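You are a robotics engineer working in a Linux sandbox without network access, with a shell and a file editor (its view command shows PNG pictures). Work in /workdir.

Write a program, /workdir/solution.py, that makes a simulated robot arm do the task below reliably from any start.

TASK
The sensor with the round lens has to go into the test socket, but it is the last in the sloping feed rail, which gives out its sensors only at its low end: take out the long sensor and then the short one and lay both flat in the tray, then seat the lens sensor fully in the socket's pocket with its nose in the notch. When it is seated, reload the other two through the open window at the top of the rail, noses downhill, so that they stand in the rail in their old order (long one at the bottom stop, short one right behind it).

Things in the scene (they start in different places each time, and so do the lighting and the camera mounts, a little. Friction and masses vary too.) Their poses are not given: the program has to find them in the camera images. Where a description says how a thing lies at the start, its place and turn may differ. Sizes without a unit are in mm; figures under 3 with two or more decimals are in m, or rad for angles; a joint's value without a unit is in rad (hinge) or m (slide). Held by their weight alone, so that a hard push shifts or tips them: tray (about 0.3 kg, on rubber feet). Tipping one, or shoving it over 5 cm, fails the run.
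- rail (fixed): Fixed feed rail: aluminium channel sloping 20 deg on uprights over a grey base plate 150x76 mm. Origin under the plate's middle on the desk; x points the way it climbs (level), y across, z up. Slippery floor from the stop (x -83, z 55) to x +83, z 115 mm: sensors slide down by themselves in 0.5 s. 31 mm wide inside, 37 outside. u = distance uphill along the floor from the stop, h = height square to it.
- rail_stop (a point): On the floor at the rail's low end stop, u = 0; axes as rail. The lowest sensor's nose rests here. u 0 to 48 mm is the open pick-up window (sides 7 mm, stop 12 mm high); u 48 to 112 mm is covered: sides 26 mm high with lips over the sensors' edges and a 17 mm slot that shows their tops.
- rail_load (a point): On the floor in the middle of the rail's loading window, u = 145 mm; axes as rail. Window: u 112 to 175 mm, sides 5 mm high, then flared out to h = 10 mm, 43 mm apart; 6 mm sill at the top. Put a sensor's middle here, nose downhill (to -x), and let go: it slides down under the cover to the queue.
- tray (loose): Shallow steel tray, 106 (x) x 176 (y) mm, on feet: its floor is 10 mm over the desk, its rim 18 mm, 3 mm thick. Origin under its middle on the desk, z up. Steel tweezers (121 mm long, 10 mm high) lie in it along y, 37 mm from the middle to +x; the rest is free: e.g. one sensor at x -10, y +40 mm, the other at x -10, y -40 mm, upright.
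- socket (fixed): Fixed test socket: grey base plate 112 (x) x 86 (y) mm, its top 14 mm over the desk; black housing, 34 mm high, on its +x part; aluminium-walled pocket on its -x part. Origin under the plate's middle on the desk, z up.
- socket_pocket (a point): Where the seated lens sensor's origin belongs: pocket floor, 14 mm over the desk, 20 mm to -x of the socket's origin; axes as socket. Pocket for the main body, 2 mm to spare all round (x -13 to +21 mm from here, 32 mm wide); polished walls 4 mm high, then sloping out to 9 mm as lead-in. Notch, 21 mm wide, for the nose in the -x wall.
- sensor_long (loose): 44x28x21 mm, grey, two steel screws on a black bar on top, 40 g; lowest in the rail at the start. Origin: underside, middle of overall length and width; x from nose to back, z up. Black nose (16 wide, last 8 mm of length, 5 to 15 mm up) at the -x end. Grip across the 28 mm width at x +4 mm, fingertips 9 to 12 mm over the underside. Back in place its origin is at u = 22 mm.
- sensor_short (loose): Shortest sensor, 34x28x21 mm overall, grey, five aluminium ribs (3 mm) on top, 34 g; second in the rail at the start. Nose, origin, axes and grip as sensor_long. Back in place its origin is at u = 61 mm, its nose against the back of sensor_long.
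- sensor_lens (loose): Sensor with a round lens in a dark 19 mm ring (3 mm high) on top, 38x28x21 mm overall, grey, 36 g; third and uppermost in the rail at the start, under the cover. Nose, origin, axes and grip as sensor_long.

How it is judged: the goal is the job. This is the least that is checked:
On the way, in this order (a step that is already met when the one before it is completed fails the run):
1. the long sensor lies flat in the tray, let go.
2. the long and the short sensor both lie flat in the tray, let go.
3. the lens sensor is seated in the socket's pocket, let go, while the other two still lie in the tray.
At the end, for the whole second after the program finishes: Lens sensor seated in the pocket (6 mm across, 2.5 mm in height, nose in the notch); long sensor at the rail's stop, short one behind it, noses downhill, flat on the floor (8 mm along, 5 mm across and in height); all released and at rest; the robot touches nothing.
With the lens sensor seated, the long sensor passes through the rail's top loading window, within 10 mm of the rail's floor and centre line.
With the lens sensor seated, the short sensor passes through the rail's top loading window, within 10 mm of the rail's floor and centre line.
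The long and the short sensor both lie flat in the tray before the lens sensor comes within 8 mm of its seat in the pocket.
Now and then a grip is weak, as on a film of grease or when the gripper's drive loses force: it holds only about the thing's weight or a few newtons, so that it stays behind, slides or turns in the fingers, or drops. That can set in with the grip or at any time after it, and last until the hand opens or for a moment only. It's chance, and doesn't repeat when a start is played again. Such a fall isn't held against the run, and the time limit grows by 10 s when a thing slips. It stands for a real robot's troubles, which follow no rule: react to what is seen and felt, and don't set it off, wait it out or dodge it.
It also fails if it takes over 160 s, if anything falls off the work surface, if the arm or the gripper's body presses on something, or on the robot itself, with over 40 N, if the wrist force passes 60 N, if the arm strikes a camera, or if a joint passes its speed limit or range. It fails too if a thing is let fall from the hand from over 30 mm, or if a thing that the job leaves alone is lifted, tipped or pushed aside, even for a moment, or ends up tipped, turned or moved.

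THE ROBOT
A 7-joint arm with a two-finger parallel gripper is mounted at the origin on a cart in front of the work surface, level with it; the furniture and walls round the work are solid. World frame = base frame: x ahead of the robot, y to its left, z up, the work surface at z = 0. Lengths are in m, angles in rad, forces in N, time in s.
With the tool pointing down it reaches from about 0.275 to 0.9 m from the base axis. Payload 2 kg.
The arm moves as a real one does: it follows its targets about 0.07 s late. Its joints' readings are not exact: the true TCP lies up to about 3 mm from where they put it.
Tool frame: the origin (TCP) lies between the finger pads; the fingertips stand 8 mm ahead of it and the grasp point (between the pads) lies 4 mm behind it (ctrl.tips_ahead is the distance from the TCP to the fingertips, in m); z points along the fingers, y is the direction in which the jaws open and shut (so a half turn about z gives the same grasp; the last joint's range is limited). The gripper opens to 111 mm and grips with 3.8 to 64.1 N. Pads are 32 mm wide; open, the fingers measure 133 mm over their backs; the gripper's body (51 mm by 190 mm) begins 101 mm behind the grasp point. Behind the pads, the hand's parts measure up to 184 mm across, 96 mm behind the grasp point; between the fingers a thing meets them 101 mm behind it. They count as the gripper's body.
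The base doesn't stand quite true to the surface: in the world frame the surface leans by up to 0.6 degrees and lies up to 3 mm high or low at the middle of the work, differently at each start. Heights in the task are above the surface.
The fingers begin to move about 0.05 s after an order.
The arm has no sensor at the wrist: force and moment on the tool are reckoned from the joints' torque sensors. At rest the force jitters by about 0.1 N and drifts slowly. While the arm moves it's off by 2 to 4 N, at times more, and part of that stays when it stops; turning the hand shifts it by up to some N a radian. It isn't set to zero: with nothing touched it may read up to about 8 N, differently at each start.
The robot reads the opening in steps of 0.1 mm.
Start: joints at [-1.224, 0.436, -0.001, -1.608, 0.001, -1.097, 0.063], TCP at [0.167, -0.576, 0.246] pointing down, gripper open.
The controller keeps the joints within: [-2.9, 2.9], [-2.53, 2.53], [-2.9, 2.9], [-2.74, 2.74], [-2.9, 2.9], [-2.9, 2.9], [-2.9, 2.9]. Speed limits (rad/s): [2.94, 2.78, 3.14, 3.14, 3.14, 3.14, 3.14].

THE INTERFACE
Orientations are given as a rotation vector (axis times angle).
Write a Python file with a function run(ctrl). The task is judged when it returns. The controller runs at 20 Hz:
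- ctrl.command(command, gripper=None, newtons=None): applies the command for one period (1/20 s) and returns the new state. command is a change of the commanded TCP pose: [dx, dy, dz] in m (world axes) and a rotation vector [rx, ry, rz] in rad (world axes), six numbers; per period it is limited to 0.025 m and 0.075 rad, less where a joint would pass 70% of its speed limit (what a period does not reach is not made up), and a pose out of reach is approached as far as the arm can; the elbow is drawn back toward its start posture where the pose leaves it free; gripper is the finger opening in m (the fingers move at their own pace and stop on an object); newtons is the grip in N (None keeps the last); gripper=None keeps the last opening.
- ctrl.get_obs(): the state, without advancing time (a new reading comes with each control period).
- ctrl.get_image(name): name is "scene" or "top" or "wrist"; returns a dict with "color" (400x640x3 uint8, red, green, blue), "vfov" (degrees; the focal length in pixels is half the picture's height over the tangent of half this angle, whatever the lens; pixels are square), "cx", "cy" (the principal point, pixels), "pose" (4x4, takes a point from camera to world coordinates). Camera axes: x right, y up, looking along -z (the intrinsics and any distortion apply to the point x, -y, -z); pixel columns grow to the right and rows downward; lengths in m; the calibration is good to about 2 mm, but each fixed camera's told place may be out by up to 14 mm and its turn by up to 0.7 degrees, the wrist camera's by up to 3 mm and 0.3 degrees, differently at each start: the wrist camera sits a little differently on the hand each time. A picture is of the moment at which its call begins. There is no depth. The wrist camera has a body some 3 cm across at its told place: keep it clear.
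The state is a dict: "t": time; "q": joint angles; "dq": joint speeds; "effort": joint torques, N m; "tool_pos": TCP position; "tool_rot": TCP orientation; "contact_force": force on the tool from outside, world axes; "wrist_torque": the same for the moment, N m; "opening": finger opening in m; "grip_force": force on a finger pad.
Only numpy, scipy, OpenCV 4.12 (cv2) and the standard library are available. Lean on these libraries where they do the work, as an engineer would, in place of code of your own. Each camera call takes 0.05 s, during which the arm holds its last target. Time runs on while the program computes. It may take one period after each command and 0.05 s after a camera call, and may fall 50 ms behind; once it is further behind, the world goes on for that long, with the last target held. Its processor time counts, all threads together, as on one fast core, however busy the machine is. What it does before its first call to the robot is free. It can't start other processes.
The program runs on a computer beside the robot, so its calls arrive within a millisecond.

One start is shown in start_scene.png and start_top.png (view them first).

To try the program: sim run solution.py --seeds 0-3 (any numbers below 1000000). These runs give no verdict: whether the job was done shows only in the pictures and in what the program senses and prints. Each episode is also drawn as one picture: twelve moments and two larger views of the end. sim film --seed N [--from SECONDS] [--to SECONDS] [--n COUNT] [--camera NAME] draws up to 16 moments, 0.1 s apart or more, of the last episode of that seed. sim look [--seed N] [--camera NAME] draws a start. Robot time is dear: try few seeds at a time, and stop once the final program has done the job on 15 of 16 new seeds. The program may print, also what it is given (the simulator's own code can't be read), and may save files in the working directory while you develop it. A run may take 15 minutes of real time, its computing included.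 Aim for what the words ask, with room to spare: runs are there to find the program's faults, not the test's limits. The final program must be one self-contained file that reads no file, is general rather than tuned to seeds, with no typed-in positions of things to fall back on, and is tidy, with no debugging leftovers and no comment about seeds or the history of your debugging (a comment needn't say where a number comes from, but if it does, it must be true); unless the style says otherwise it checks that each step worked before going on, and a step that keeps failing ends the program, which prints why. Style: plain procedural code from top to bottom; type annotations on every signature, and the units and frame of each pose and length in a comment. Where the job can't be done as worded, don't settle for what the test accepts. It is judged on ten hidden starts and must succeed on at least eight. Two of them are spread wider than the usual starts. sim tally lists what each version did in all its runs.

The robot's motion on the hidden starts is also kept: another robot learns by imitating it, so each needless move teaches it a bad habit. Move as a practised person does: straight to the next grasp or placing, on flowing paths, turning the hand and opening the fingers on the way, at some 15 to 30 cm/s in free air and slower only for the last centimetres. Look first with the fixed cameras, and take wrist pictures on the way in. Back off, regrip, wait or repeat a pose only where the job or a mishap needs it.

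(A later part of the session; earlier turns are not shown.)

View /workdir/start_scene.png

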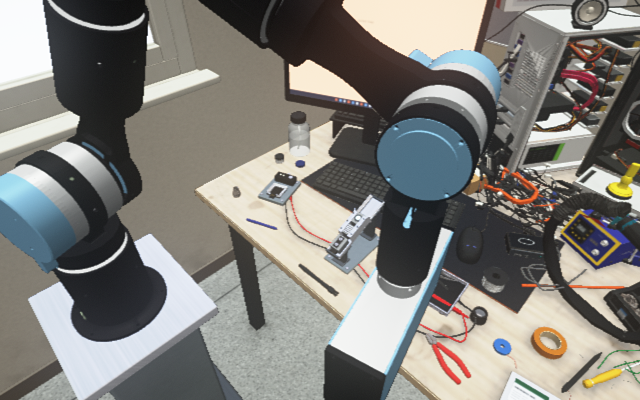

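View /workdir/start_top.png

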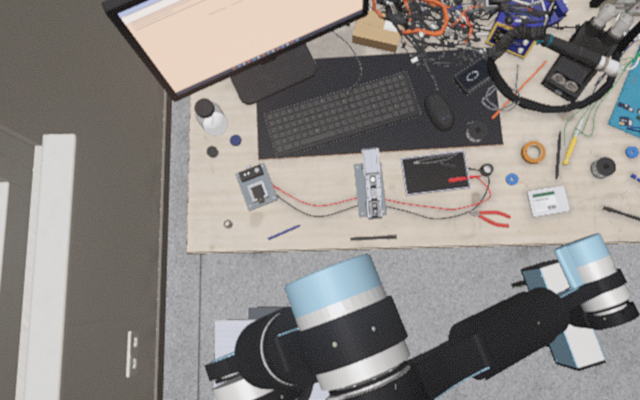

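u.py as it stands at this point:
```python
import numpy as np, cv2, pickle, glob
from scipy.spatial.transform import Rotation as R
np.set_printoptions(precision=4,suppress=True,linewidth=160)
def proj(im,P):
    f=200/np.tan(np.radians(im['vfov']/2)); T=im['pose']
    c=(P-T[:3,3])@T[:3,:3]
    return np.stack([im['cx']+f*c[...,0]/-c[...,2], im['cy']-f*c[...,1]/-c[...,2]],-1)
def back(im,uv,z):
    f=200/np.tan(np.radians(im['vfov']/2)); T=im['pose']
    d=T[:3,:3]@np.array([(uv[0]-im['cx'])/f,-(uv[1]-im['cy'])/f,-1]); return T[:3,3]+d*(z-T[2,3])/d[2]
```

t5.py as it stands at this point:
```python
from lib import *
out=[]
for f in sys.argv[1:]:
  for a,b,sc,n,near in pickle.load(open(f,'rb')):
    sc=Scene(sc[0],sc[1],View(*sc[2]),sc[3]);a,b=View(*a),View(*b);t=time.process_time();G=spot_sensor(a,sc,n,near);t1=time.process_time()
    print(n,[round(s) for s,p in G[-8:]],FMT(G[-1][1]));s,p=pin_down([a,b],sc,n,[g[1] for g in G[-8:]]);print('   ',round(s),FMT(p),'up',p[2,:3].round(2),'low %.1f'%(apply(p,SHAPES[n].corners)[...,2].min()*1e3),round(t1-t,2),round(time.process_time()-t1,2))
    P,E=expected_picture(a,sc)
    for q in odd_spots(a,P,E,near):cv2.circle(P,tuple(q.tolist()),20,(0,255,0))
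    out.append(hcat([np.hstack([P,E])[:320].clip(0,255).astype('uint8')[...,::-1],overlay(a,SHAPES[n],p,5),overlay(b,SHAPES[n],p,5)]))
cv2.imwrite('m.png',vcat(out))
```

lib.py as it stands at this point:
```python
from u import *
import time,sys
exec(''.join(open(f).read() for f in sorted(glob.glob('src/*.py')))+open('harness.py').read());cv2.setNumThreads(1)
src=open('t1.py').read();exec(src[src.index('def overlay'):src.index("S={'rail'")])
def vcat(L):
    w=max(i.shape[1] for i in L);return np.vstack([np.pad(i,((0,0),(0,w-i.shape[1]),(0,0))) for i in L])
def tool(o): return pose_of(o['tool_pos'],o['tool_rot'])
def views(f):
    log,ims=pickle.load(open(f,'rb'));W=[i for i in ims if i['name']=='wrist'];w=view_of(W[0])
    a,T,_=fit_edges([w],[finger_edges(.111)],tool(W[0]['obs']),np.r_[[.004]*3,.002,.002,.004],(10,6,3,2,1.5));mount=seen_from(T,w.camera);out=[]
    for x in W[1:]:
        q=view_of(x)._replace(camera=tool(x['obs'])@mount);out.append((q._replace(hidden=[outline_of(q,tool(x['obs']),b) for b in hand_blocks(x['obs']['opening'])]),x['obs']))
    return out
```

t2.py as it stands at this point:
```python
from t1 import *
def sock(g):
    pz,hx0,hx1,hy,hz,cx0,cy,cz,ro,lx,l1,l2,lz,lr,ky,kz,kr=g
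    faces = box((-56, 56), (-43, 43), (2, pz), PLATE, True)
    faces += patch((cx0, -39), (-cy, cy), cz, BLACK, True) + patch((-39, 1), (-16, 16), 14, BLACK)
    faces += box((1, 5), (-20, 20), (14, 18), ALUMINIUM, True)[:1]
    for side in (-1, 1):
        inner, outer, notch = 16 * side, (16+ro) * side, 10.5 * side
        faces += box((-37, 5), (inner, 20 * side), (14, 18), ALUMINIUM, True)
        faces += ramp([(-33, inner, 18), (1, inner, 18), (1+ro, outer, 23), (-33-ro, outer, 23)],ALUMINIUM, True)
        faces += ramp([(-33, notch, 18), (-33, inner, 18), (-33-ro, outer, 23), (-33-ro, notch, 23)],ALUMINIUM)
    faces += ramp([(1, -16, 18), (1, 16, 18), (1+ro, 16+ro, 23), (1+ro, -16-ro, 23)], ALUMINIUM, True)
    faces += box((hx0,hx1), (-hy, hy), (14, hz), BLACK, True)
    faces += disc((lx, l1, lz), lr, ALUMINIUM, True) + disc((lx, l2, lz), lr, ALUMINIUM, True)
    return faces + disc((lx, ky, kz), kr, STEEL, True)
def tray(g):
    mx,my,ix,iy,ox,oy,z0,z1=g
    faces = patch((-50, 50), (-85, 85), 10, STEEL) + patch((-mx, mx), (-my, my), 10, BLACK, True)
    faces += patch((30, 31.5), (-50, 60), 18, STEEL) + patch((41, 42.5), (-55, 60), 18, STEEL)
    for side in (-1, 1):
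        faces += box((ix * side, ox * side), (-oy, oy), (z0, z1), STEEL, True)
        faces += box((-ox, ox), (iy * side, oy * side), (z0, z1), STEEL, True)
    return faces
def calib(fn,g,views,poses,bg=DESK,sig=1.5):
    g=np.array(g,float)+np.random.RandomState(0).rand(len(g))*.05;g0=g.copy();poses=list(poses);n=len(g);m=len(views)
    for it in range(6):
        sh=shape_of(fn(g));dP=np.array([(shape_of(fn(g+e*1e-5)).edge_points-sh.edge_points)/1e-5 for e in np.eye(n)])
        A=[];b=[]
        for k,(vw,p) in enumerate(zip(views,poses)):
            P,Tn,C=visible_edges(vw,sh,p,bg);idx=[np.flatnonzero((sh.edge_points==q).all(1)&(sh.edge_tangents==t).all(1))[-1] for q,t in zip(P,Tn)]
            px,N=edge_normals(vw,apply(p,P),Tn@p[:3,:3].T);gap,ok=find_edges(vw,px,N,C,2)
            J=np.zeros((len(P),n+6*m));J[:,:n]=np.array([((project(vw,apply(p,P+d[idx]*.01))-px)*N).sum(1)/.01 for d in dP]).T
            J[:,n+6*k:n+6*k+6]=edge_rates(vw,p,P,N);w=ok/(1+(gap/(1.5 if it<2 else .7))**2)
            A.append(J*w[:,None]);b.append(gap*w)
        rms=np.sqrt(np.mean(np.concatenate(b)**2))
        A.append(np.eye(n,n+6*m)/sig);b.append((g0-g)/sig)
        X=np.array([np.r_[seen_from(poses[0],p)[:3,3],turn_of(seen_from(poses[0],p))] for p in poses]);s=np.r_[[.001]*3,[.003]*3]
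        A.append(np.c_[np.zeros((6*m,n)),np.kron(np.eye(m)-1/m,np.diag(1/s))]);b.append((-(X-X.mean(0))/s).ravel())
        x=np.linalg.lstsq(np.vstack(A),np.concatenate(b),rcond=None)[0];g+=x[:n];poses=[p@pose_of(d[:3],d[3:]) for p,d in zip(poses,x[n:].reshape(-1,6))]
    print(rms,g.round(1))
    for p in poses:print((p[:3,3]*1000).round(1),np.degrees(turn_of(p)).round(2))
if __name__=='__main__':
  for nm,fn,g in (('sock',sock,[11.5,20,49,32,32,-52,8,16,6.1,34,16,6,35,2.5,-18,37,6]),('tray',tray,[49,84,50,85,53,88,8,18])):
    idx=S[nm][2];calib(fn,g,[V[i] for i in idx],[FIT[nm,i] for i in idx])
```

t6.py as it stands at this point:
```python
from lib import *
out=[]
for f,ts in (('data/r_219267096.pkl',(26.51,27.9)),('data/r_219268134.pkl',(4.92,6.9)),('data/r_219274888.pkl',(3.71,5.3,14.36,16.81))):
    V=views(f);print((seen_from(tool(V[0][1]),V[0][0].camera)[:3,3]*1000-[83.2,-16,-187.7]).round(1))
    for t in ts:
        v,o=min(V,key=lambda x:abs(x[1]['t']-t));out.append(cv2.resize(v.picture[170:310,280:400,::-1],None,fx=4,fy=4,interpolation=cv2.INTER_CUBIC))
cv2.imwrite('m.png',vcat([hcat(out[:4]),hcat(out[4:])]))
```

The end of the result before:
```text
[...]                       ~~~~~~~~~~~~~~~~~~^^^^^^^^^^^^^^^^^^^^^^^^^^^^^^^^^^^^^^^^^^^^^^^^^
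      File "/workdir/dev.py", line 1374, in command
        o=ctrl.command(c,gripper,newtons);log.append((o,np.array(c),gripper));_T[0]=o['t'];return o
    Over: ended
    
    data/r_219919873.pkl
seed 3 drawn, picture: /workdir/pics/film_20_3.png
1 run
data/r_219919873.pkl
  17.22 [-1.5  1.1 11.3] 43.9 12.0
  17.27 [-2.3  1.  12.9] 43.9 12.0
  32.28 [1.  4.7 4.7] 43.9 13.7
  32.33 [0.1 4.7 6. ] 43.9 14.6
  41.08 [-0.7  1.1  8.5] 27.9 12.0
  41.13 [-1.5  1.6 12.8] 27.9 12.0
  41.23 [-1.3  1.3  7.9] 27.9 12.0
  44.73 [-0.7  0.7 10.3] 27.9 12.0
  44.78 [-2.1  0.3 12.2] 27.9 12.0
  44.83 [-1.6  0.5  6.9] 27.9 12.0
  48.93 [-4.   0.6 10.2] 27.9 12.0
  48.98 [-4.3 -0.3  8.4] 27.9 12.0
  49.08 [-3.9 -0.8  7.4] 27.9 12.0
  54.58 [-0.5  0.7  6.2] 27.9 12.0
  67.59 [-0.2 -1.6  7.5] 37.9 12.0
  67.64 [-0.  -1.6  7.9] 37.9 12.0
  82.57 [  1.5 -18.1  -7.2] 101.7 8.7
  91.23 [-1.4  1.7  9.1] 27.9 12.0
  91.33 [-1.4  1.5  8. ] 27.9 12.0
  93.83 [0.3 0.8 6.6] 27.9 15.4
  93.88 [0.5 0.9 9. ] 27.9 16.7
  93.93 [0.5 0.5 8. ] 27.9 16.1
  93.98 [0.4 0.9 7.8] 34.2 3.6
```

```bash
cd /workdir; sim film --seed 3 --from 107 --to 110.1 --n 4 --camera top; python3 -c "
from u import *
log,ims=pickle.load(open('data/r_219919873.pkl','rb'))
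for o,c,g in log[::10]:
    if 26<o['t']<36 or 63<o['t']<70 or o['t']>104: q=o['q'];print('%.1f'%o['t'],q.round(2),o['tool_pos'].round(3),'elbow',(.42*np.sin(q[1])*np.array([np.cos(q[0]),np.sin(q[0])])).round(2))
"; python3 t5.py data/k_219919873.pkl
```

View /workdir/pics/film_20_3.png

View /workdir/m.png

```text
picture: /workdir/pics/part_0_3.png
26.4 [-0.64  0.62  0.27 -2.01  0.44 -0.58 -1.98] [ 0.505 -0.124  0.025] elbow [ 0.2  -0.15]
26.9 [-0.63  0.63  0.26 -2.01  0.45 -0.57 -1.99] [ 0.506 -0.123  0.021] elbow [ 0.2  -0.15]
27.4 [-0.62  0.64  0.25 -2.    0.46 -0.57 -2.  ] [ 0.507 -0.121  0.017] elbow [ 0.2  -0.15]
27.9 [-0.61  0.65  0.25 -2.    0.47 -0.56 -2.01] [ 0.507 -0.12   0.014] elbow [ 0.21 -0.14]
28.4 [-0.6   0.6   0.22 -1.99  0.46 -0.61 -1.98] [ 0.503 -0.13   0.038] elbow [ 0.2  -0.13]
28.9 [-0.1   0.58 -0.09 -1.95  0.16 -0.6  -1.47] [ 0.512 -0.114  0.062] elbow [ 0.23 -0.02]
29.4 [ 0.38  0.79 -0.37 -1.79 -0.13 -0.81 -0.95] [ 0.523 -0.087  0.059] elbow [0.28 0.11]
29.9 [ 0.53  1.04 -0.41 -1.59 -0.27 -1.12 -0.7 ] [ 0.531 -0.072  0.047] elbow [0.31 0.18]
30.4 [ 0.49  1.07 -0.39 -1.62 -0.32 -1.08 -0.65] [ 0.516 -0.098  0.022] elbow [0.33 0.17]
30.9 [ 0.47  1.07 -0.36 -1.64 -0.34 -1.07 -0.63] [ 0.514 -0.1    0.018] elbow [0.33 0.17]
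31.4 [ 0.46  1.06 -0.34 -1.65 -0.37 -1.07 -0.61] [ 0.513 -0.103  0.016] elbow [0.33 0.16]
31.9 [ 0.45  1.06 -0.32 -1.65 -0.39 -1.07 -0.59] [ 0.512 -0.107  0.015] elbow [0.33 0.16]
32.4 [ 0.44  1.05 -0.31 -1.66 -0.41 -1.07 -0.58] [ 0.511 -0.109  0.014] elbow [0.33 0.15]
32.9 [ 0.44  1.01 -0.28 -1.61 -0.38 -1.16 -0.58] [ 0.523 -0.081  0.038] elbow [0.32 0.15]
33.4 [ 0.31  0.87 -0.23 -1.55 -0.19 -1.25 -0.54] [ 0.526 -0.061  0.086] elbow [0.31 0.1 ]
33.9 [ 0.17  0.72 -0.24 -1.64  0.01 -1.14 -0.41] [ 0.51  -0.071  0.108] elbow [0.27 0.05]
34.4 [ 0.1   0.57 -0.28 -1.82  0.17 -0.91 -0.26] [ 0.49  -0.09   0.123] elbow [0.22 0.02]
34.9 [ 0.1   0.49 -0.31 -1.93  0.21 -0.76 -0.13] [ 0.479 -0.101  0.128] elbow [0.2  0.02]
63.5 [-0.12  0.84 -0.43 -1.87  0.   -0.26  1.  ] [ 0.514 -0.377  0.021] elbow [ 0.31 -0.04]
64.0 [-0.12  0.85 -0.42 -1.87 -0.01 -0.26  1.01] [ 0.514 -0.379  0.017] elbow [ 0.31 -0.04]
64.5 [-0.13  0.85 -0.41 -1.87 -0.02 -0.25  1.02] [ 0.514 -0.38   0.013] elbow [ 0.31 -0.04]
65.0 [-0.12  0.84 -0.41 -1.87 -0.03 -0.26  1.02] [ 0.512 -0.377  0.018] elbow [ 0.31 -0.04]
65.5 [-0.33  0.72 -0.22 -1.76  0.03 -0.57  0.94] [ 0.515 -0.364  0.052] elbow [ 0.26 -0.09]
66.0 [-0.69  0.78  0.04 -1.52  0.21 -0.99  0.82] [ 0.519 -0.365  0.052] elbow [ 0.23 -0.19]
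66.5 [-0.95  0.93  0.22 -1.34  0.39 -1.3   0.8 ] [ 0.524 -0.362  0.05 ] elbow [ 0.2  -0.27]
67.0 [-1.02  1.01  0.3  -1.33  0.45 -1.33  0.8 ] [ 0.533 -0.337  0.029] elbow [ 0.19 -0.3 ]
67.5 [-1.03  1.02  0.32 -1.35  0.45 -1.3   0.81] [ 0.536 -0.328  0.02 ] elbow [ 0.18 -0.31]
68.0 [-1.04  1.02  0.33 -1.35  0.43 -1.31  0.82] [ 0.532 -0.333  0.024] elbow [ 0.18 -0.31]
68.5 [-1.03  0.94  0.34 -1.22  0.28 -1.49  0.82] [ 0.514 -0.388  0.096] elbow [ 0.18 -0.29]
69.0 [-0.89  0.81  0.33 -1.29  0.06 -1.46  0.65] [ 0.51  -0.371  0.138] elbow [ 0.19 -0.23]
69.5 [-0.75  0.63  0.29 -1.51 -0.08 -1.25  0.44] [ 0.51  -0.339  0.163] elbow [ 0.18 -0.17]
70.0 [-0.67  0.47  0.26 -1.73 -0.13 -1.    0.24] [ 0.51  -0.307  0.179] elbow [ 0.15 -0.12]
104.3 [ 0.18  0.44 -0.06 -1.96  0.04 -0.75  0.16] [0.505 0.032 0.129] elbow [0.18 0.03]
104.8 [ 0.06  0.6   0.01 -1.72 -0.   -1.02  0.02] [0.543 0.003 0.118] elbow [0.24 0.02]
105.3 [ 0.01  0.8   0.05 -1.58 -0.07 -1.14 -0.05] [ 0.552 -0.027  0.047] elbow [0.3 0. ]
105.8 [ 0.01  0.82  0.04 -1.6  -0.07 -1.09 -0.06] [ 0.545 -0.029  0.027] elbow [0.31 0.  ]
106.3 [ 0.02  0.82  0.04 -1.61 -0.07 -1.08 -0.06] [ 0.544 -0.029  0.024] elbow [0.31 0.  ]
106.8 [ 0.02  0.82  0.04 -1.61 -0.07 -1.08 -0.06] [ 0.542 -0.029  0.02 ] elbow [0.31 0.01]
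107.3 [ 0.02  0.83  0.03 -1.62 -0.07 -1.07 -0.06] [ 0.541 -0.029  0.016] elbow [0.31 0.01]
107.8 [ 0.02  0.83  0.03 -1.61 -0.07 -1.08 -0.06] [ 0.541 -0.029  0.019] elbow [0.31 0.01]
108.3 [ 0.02  0.73 -0.   -1.68  0.01 -0.98  0.02] [ 0.552 -0.026  0.053] elbow [0.28 0.  ]
108.8 [ 0.13  0.61 -0.14 -1.91  0.12 -0.59  0.29] [ 0.544 -0.024  0.057] elbow [0.24 0.03]
109.3 [ 0.53  0.68 -0.46 -2.05  0.17 -0.27  0.76] [ 0.536 -0.019  0.057] elbow [0.23 0.13]
109.8 [ 0.96  1.01 -0.81 -2.    0.3  -0.29  1.25] [ 0.526 -0.015  0.054] elbow [0.2  0.29]
long [372, 406, 428, 459, 544, 548, 586, 593] [ 510.9 -118.1    9.3] [ 86.2 -37.4 -38.1]
    406 [ 510.7 -117.8   10.4] [ 84.8 -37.9 -37.4] up [ 0.    1.   -0.01] low -3.8 2.52 0.58
long [215, 294, 297, 322, 328, 370, 378, 386] [ 512.5 -106.9   10.1] [ 90.8 -16.4 -13.7]
    322 [ 512.2 -108.1    9.9] [ 89.2 -17.5 -16.7] up [ 0.01  1.   -0.01] low -4.3 2.77 0.49
long [213, 231, 276, 287, 429, 440, 604, 604] [ 512.5 -106.9   -2.8] [  1.8  -0.7 -27.6]
    578 [ 511.8 -107.1   -4.3] [  0.3  -0.5 -27.7] up [0.01 0.01 1.  ] low -4.5 2.86 0.56
lens [280, 334, 354, 393, 398, 423, 445, 445] [ 516.6 -393.5    8.6] [-90.4  -7.9   9.5]
    283 [ 516.7 -393.5    8.3] [-89.4  -9.2   8.3] up [ 0.01 -1.    0.  ] low -5.8 2.17 0.45
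lens [92, 108, 114, 136, 180, 189, 236, 237] [ 534.9 -325.2   -3.6] [  2.8  -0.7 -15.9]
    400 [ 534.5 -325.6   -4.9] [  0.5  -0.5 -15.5] up [0.01 0.01 1.  ] low -5.1 1.89 0.47
lens [107, 109, 112, 126, 179, 188, 239, 239] [ 532.8 -324.6   -3. ] [  3.1  -1.  -35.4]
    392 [ 531.9 -324.9   -4.9] [  0.8  -0.4 -35. ] up [0.   0.02 1.  ] low -5.1 1.86 0.47
long [466, 478, 482, 483, 489, 493, 732, 734] [537.3 -29.1  18.5] [115.6 134.7  -1.7]
    738 [537.9 -29.4  17.5] [117.2 136.1   1.1] up [ 0.    0.01 -1.  ] low -3.6 2.46 0.51
```

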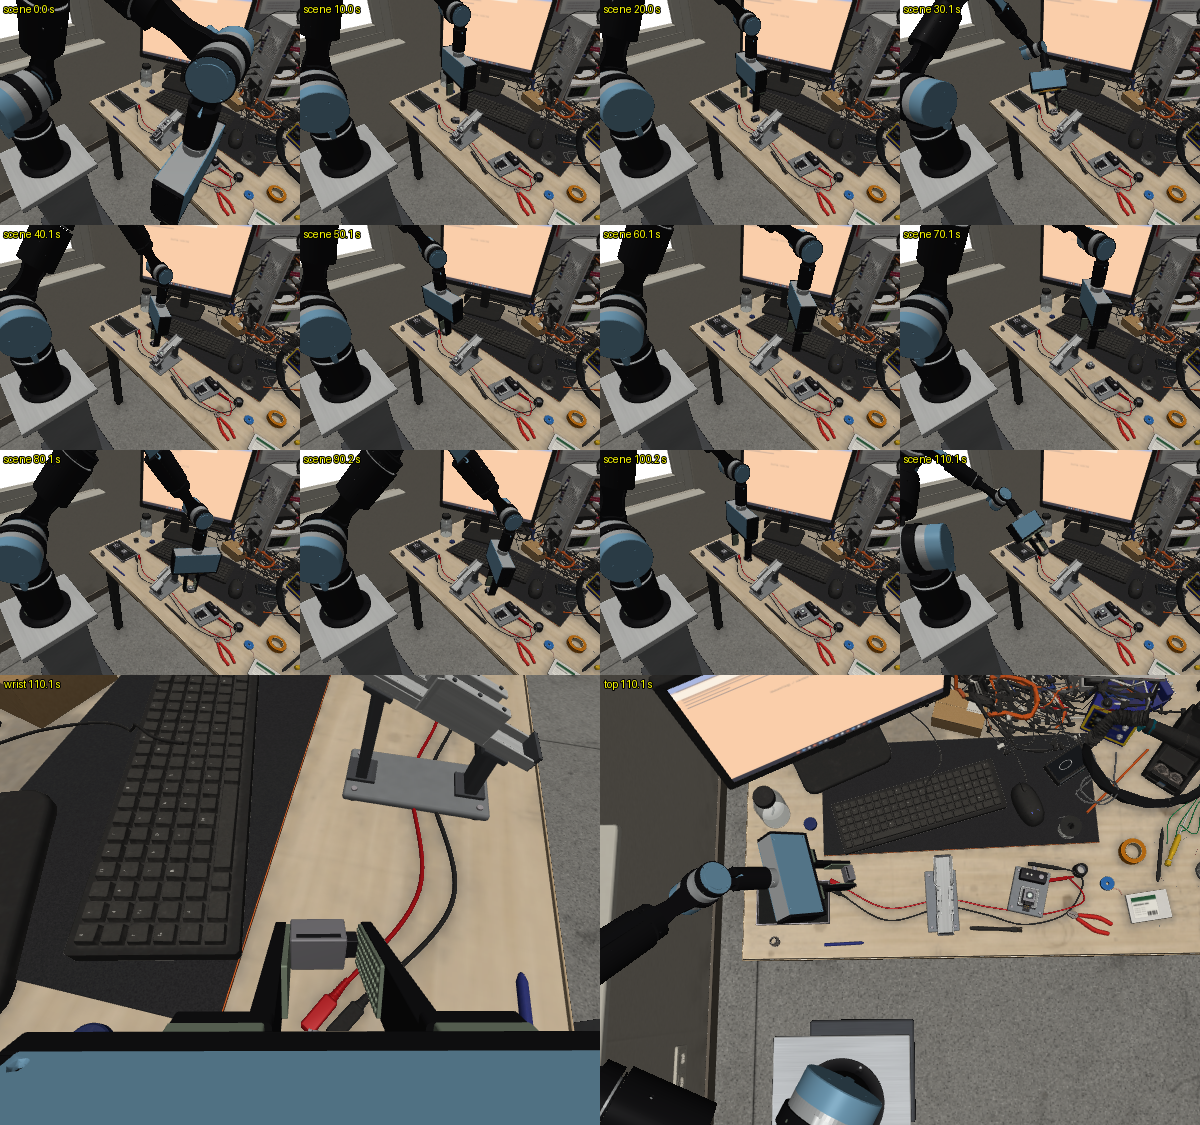

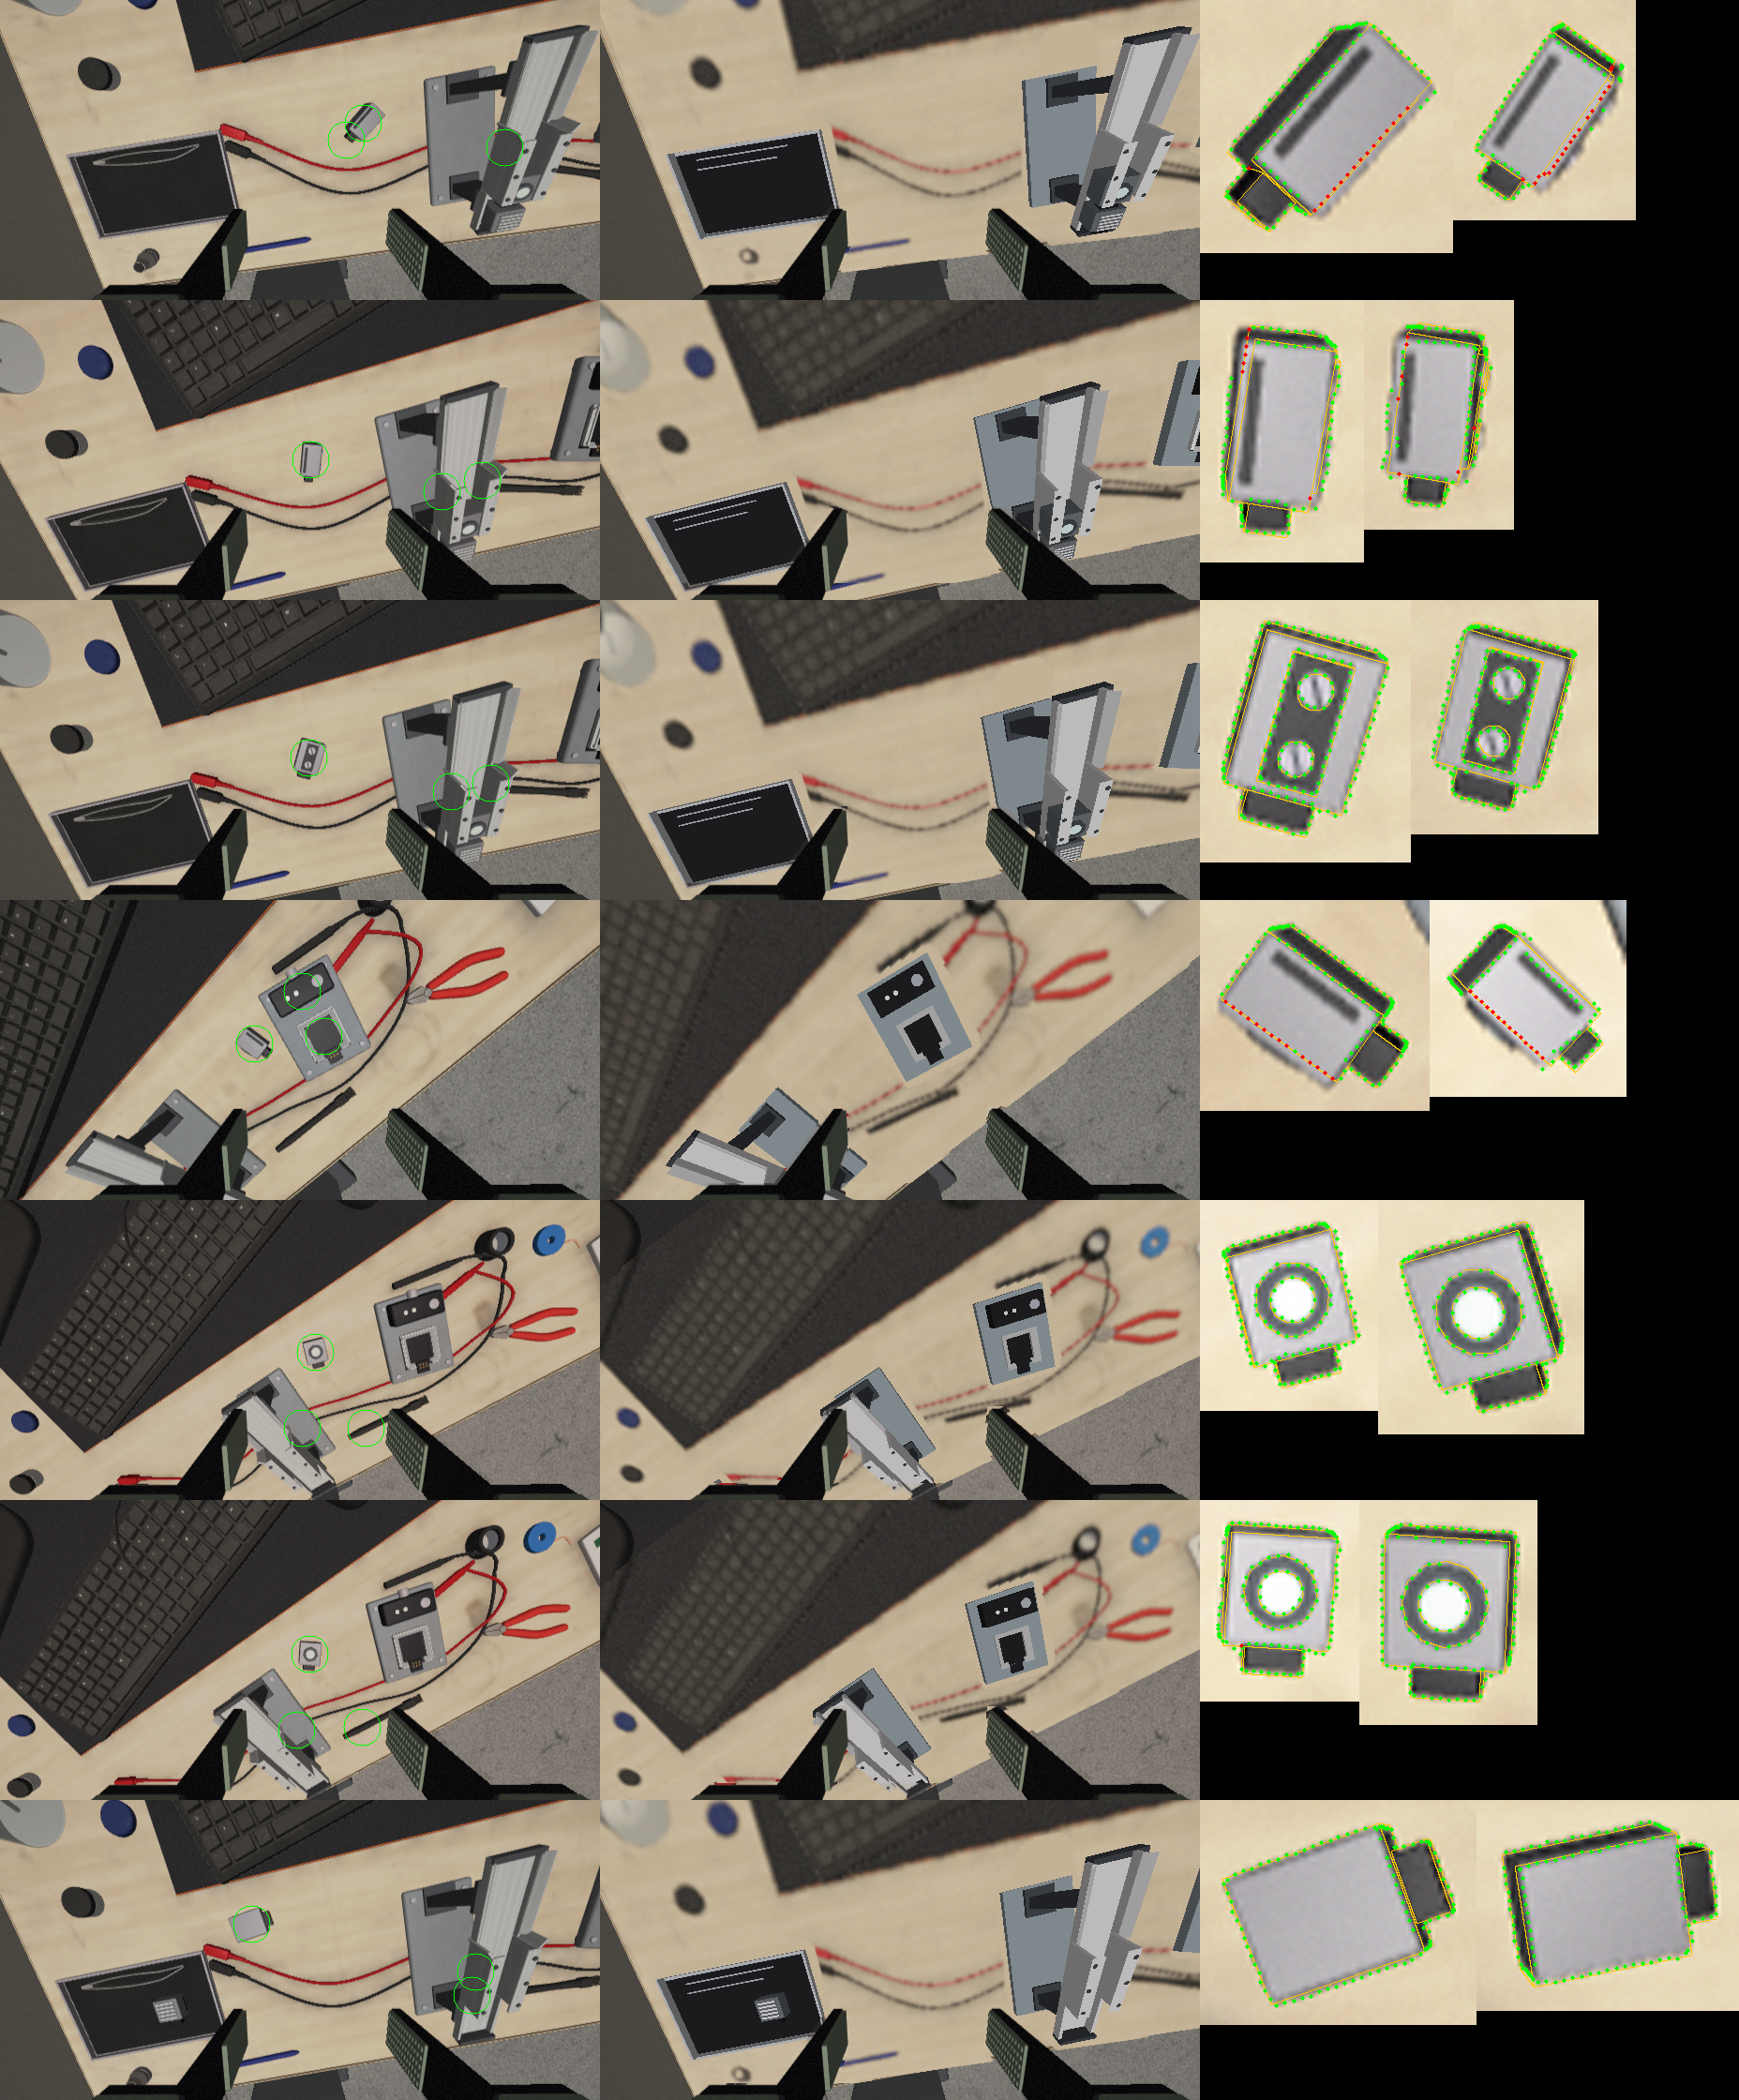

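```bash
cd /workdir; cat > t9.py <<'E'
from lib import *
s=open('t2.py').read();exec(s[s.index('def calib'):s.index("if __name__")].replace("    for p in poses:print","    if 0:print").replace("s=np.r_[[.001]*3,[.003]*3]","s=np.r_[[10]*3,[30]*3]").replace("        x=np.linalg.lstsq","        A.append(np.c_[np.zeros((6*m,n)),np.diag(np.tile([0,0,1000,300,300,0],m))]);b.append(np.zeros(6*m))\n        x=np.linalg.lstsq"))
def mk(name):
  def f(g):
    half=LENGTH[name]/2/MM;H=g[0];T=g[1]
    body = box((8 - half, half), (-14, 14), (0, H), CASING, True)
    faces = body[:1] + box((-half, 8 - half), (-8, 8), (5, 15), BLACK, True) + body[5:]
    if name=='long': faces+=box((4-g[2],4+g[2]),(-g[3],g[3]),(H,g[4]),BLACK,True)+disc((4-g[5],0,T),g[6],STEEL,True)+disc((4+g[5],0,T),g[6],STEEL,True)
    elif name=='short':
        for x in 4+np.linspace(-g[2],g[2],5): faces += box((x - g[3], x + g[3]), (-g[4], g[4]), (H, T), STEEL)[:4]+patch((x - g[3], x + g[3]), (-g[4], g[4]), T, ALUMINIUM, True)
    else: faces+=disc((4,0,H),9.5,DARK,True)+disc((4,0,T),9.5,DARK,True)+disc((4,0,g[3]),g[2],(195,212,212),True)
    return faces+body[1:5]
  return f
D={n:[] for n in LENGTH}
for f in sorted(glob.glob('data/r_*'))[2:-1]:
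    if '951770' in f:continue
    k=-1;prev=False
    for v,o in views(f):
        h=o['opening']<.03;k+=h and not prev;prev=h
        if h:
            n=['long','short','lens','long','short'][k];T=tool(o);G=GRASP if f>'data/r_2192' else pose_of((.004,0,.019))@DOWN
            p=T@np.linalg.inv(G);u=project(v,apply(p,np.array([[LENGTH[n]/2+.004,0,0],[-LENGTH[n]/2-.003,0,.015]]))).astype(int)
            if v.picture[u[:,1],u[:,0]].min()>120: D[n].append((v,p))
for n,g in (('long',[21,23,15,7,22,7.8,4]),('short',[21,23.5,8.8,.9,10]),('lens',[21,23.5,5.8,24])):
    print(n,len(D[n]));L=D[n][:10];calib(mk(n),g,[a for a,b in L],[b for a,b in L])
E
export OMP_NUM_THREADS=1 OPENBLAS_NUM_THREADS=1; python3 t9.py
```

```text
long 23
0.17525975887742676 [20.  22.7 15.   6.7 22.   8.1  4.1]
short 33
0.17365267898101805 [20.4 22.8  9.   1.   9.8]
lens 17
0.205591184026625 [20.2 22.6  5.8 22.8]
```

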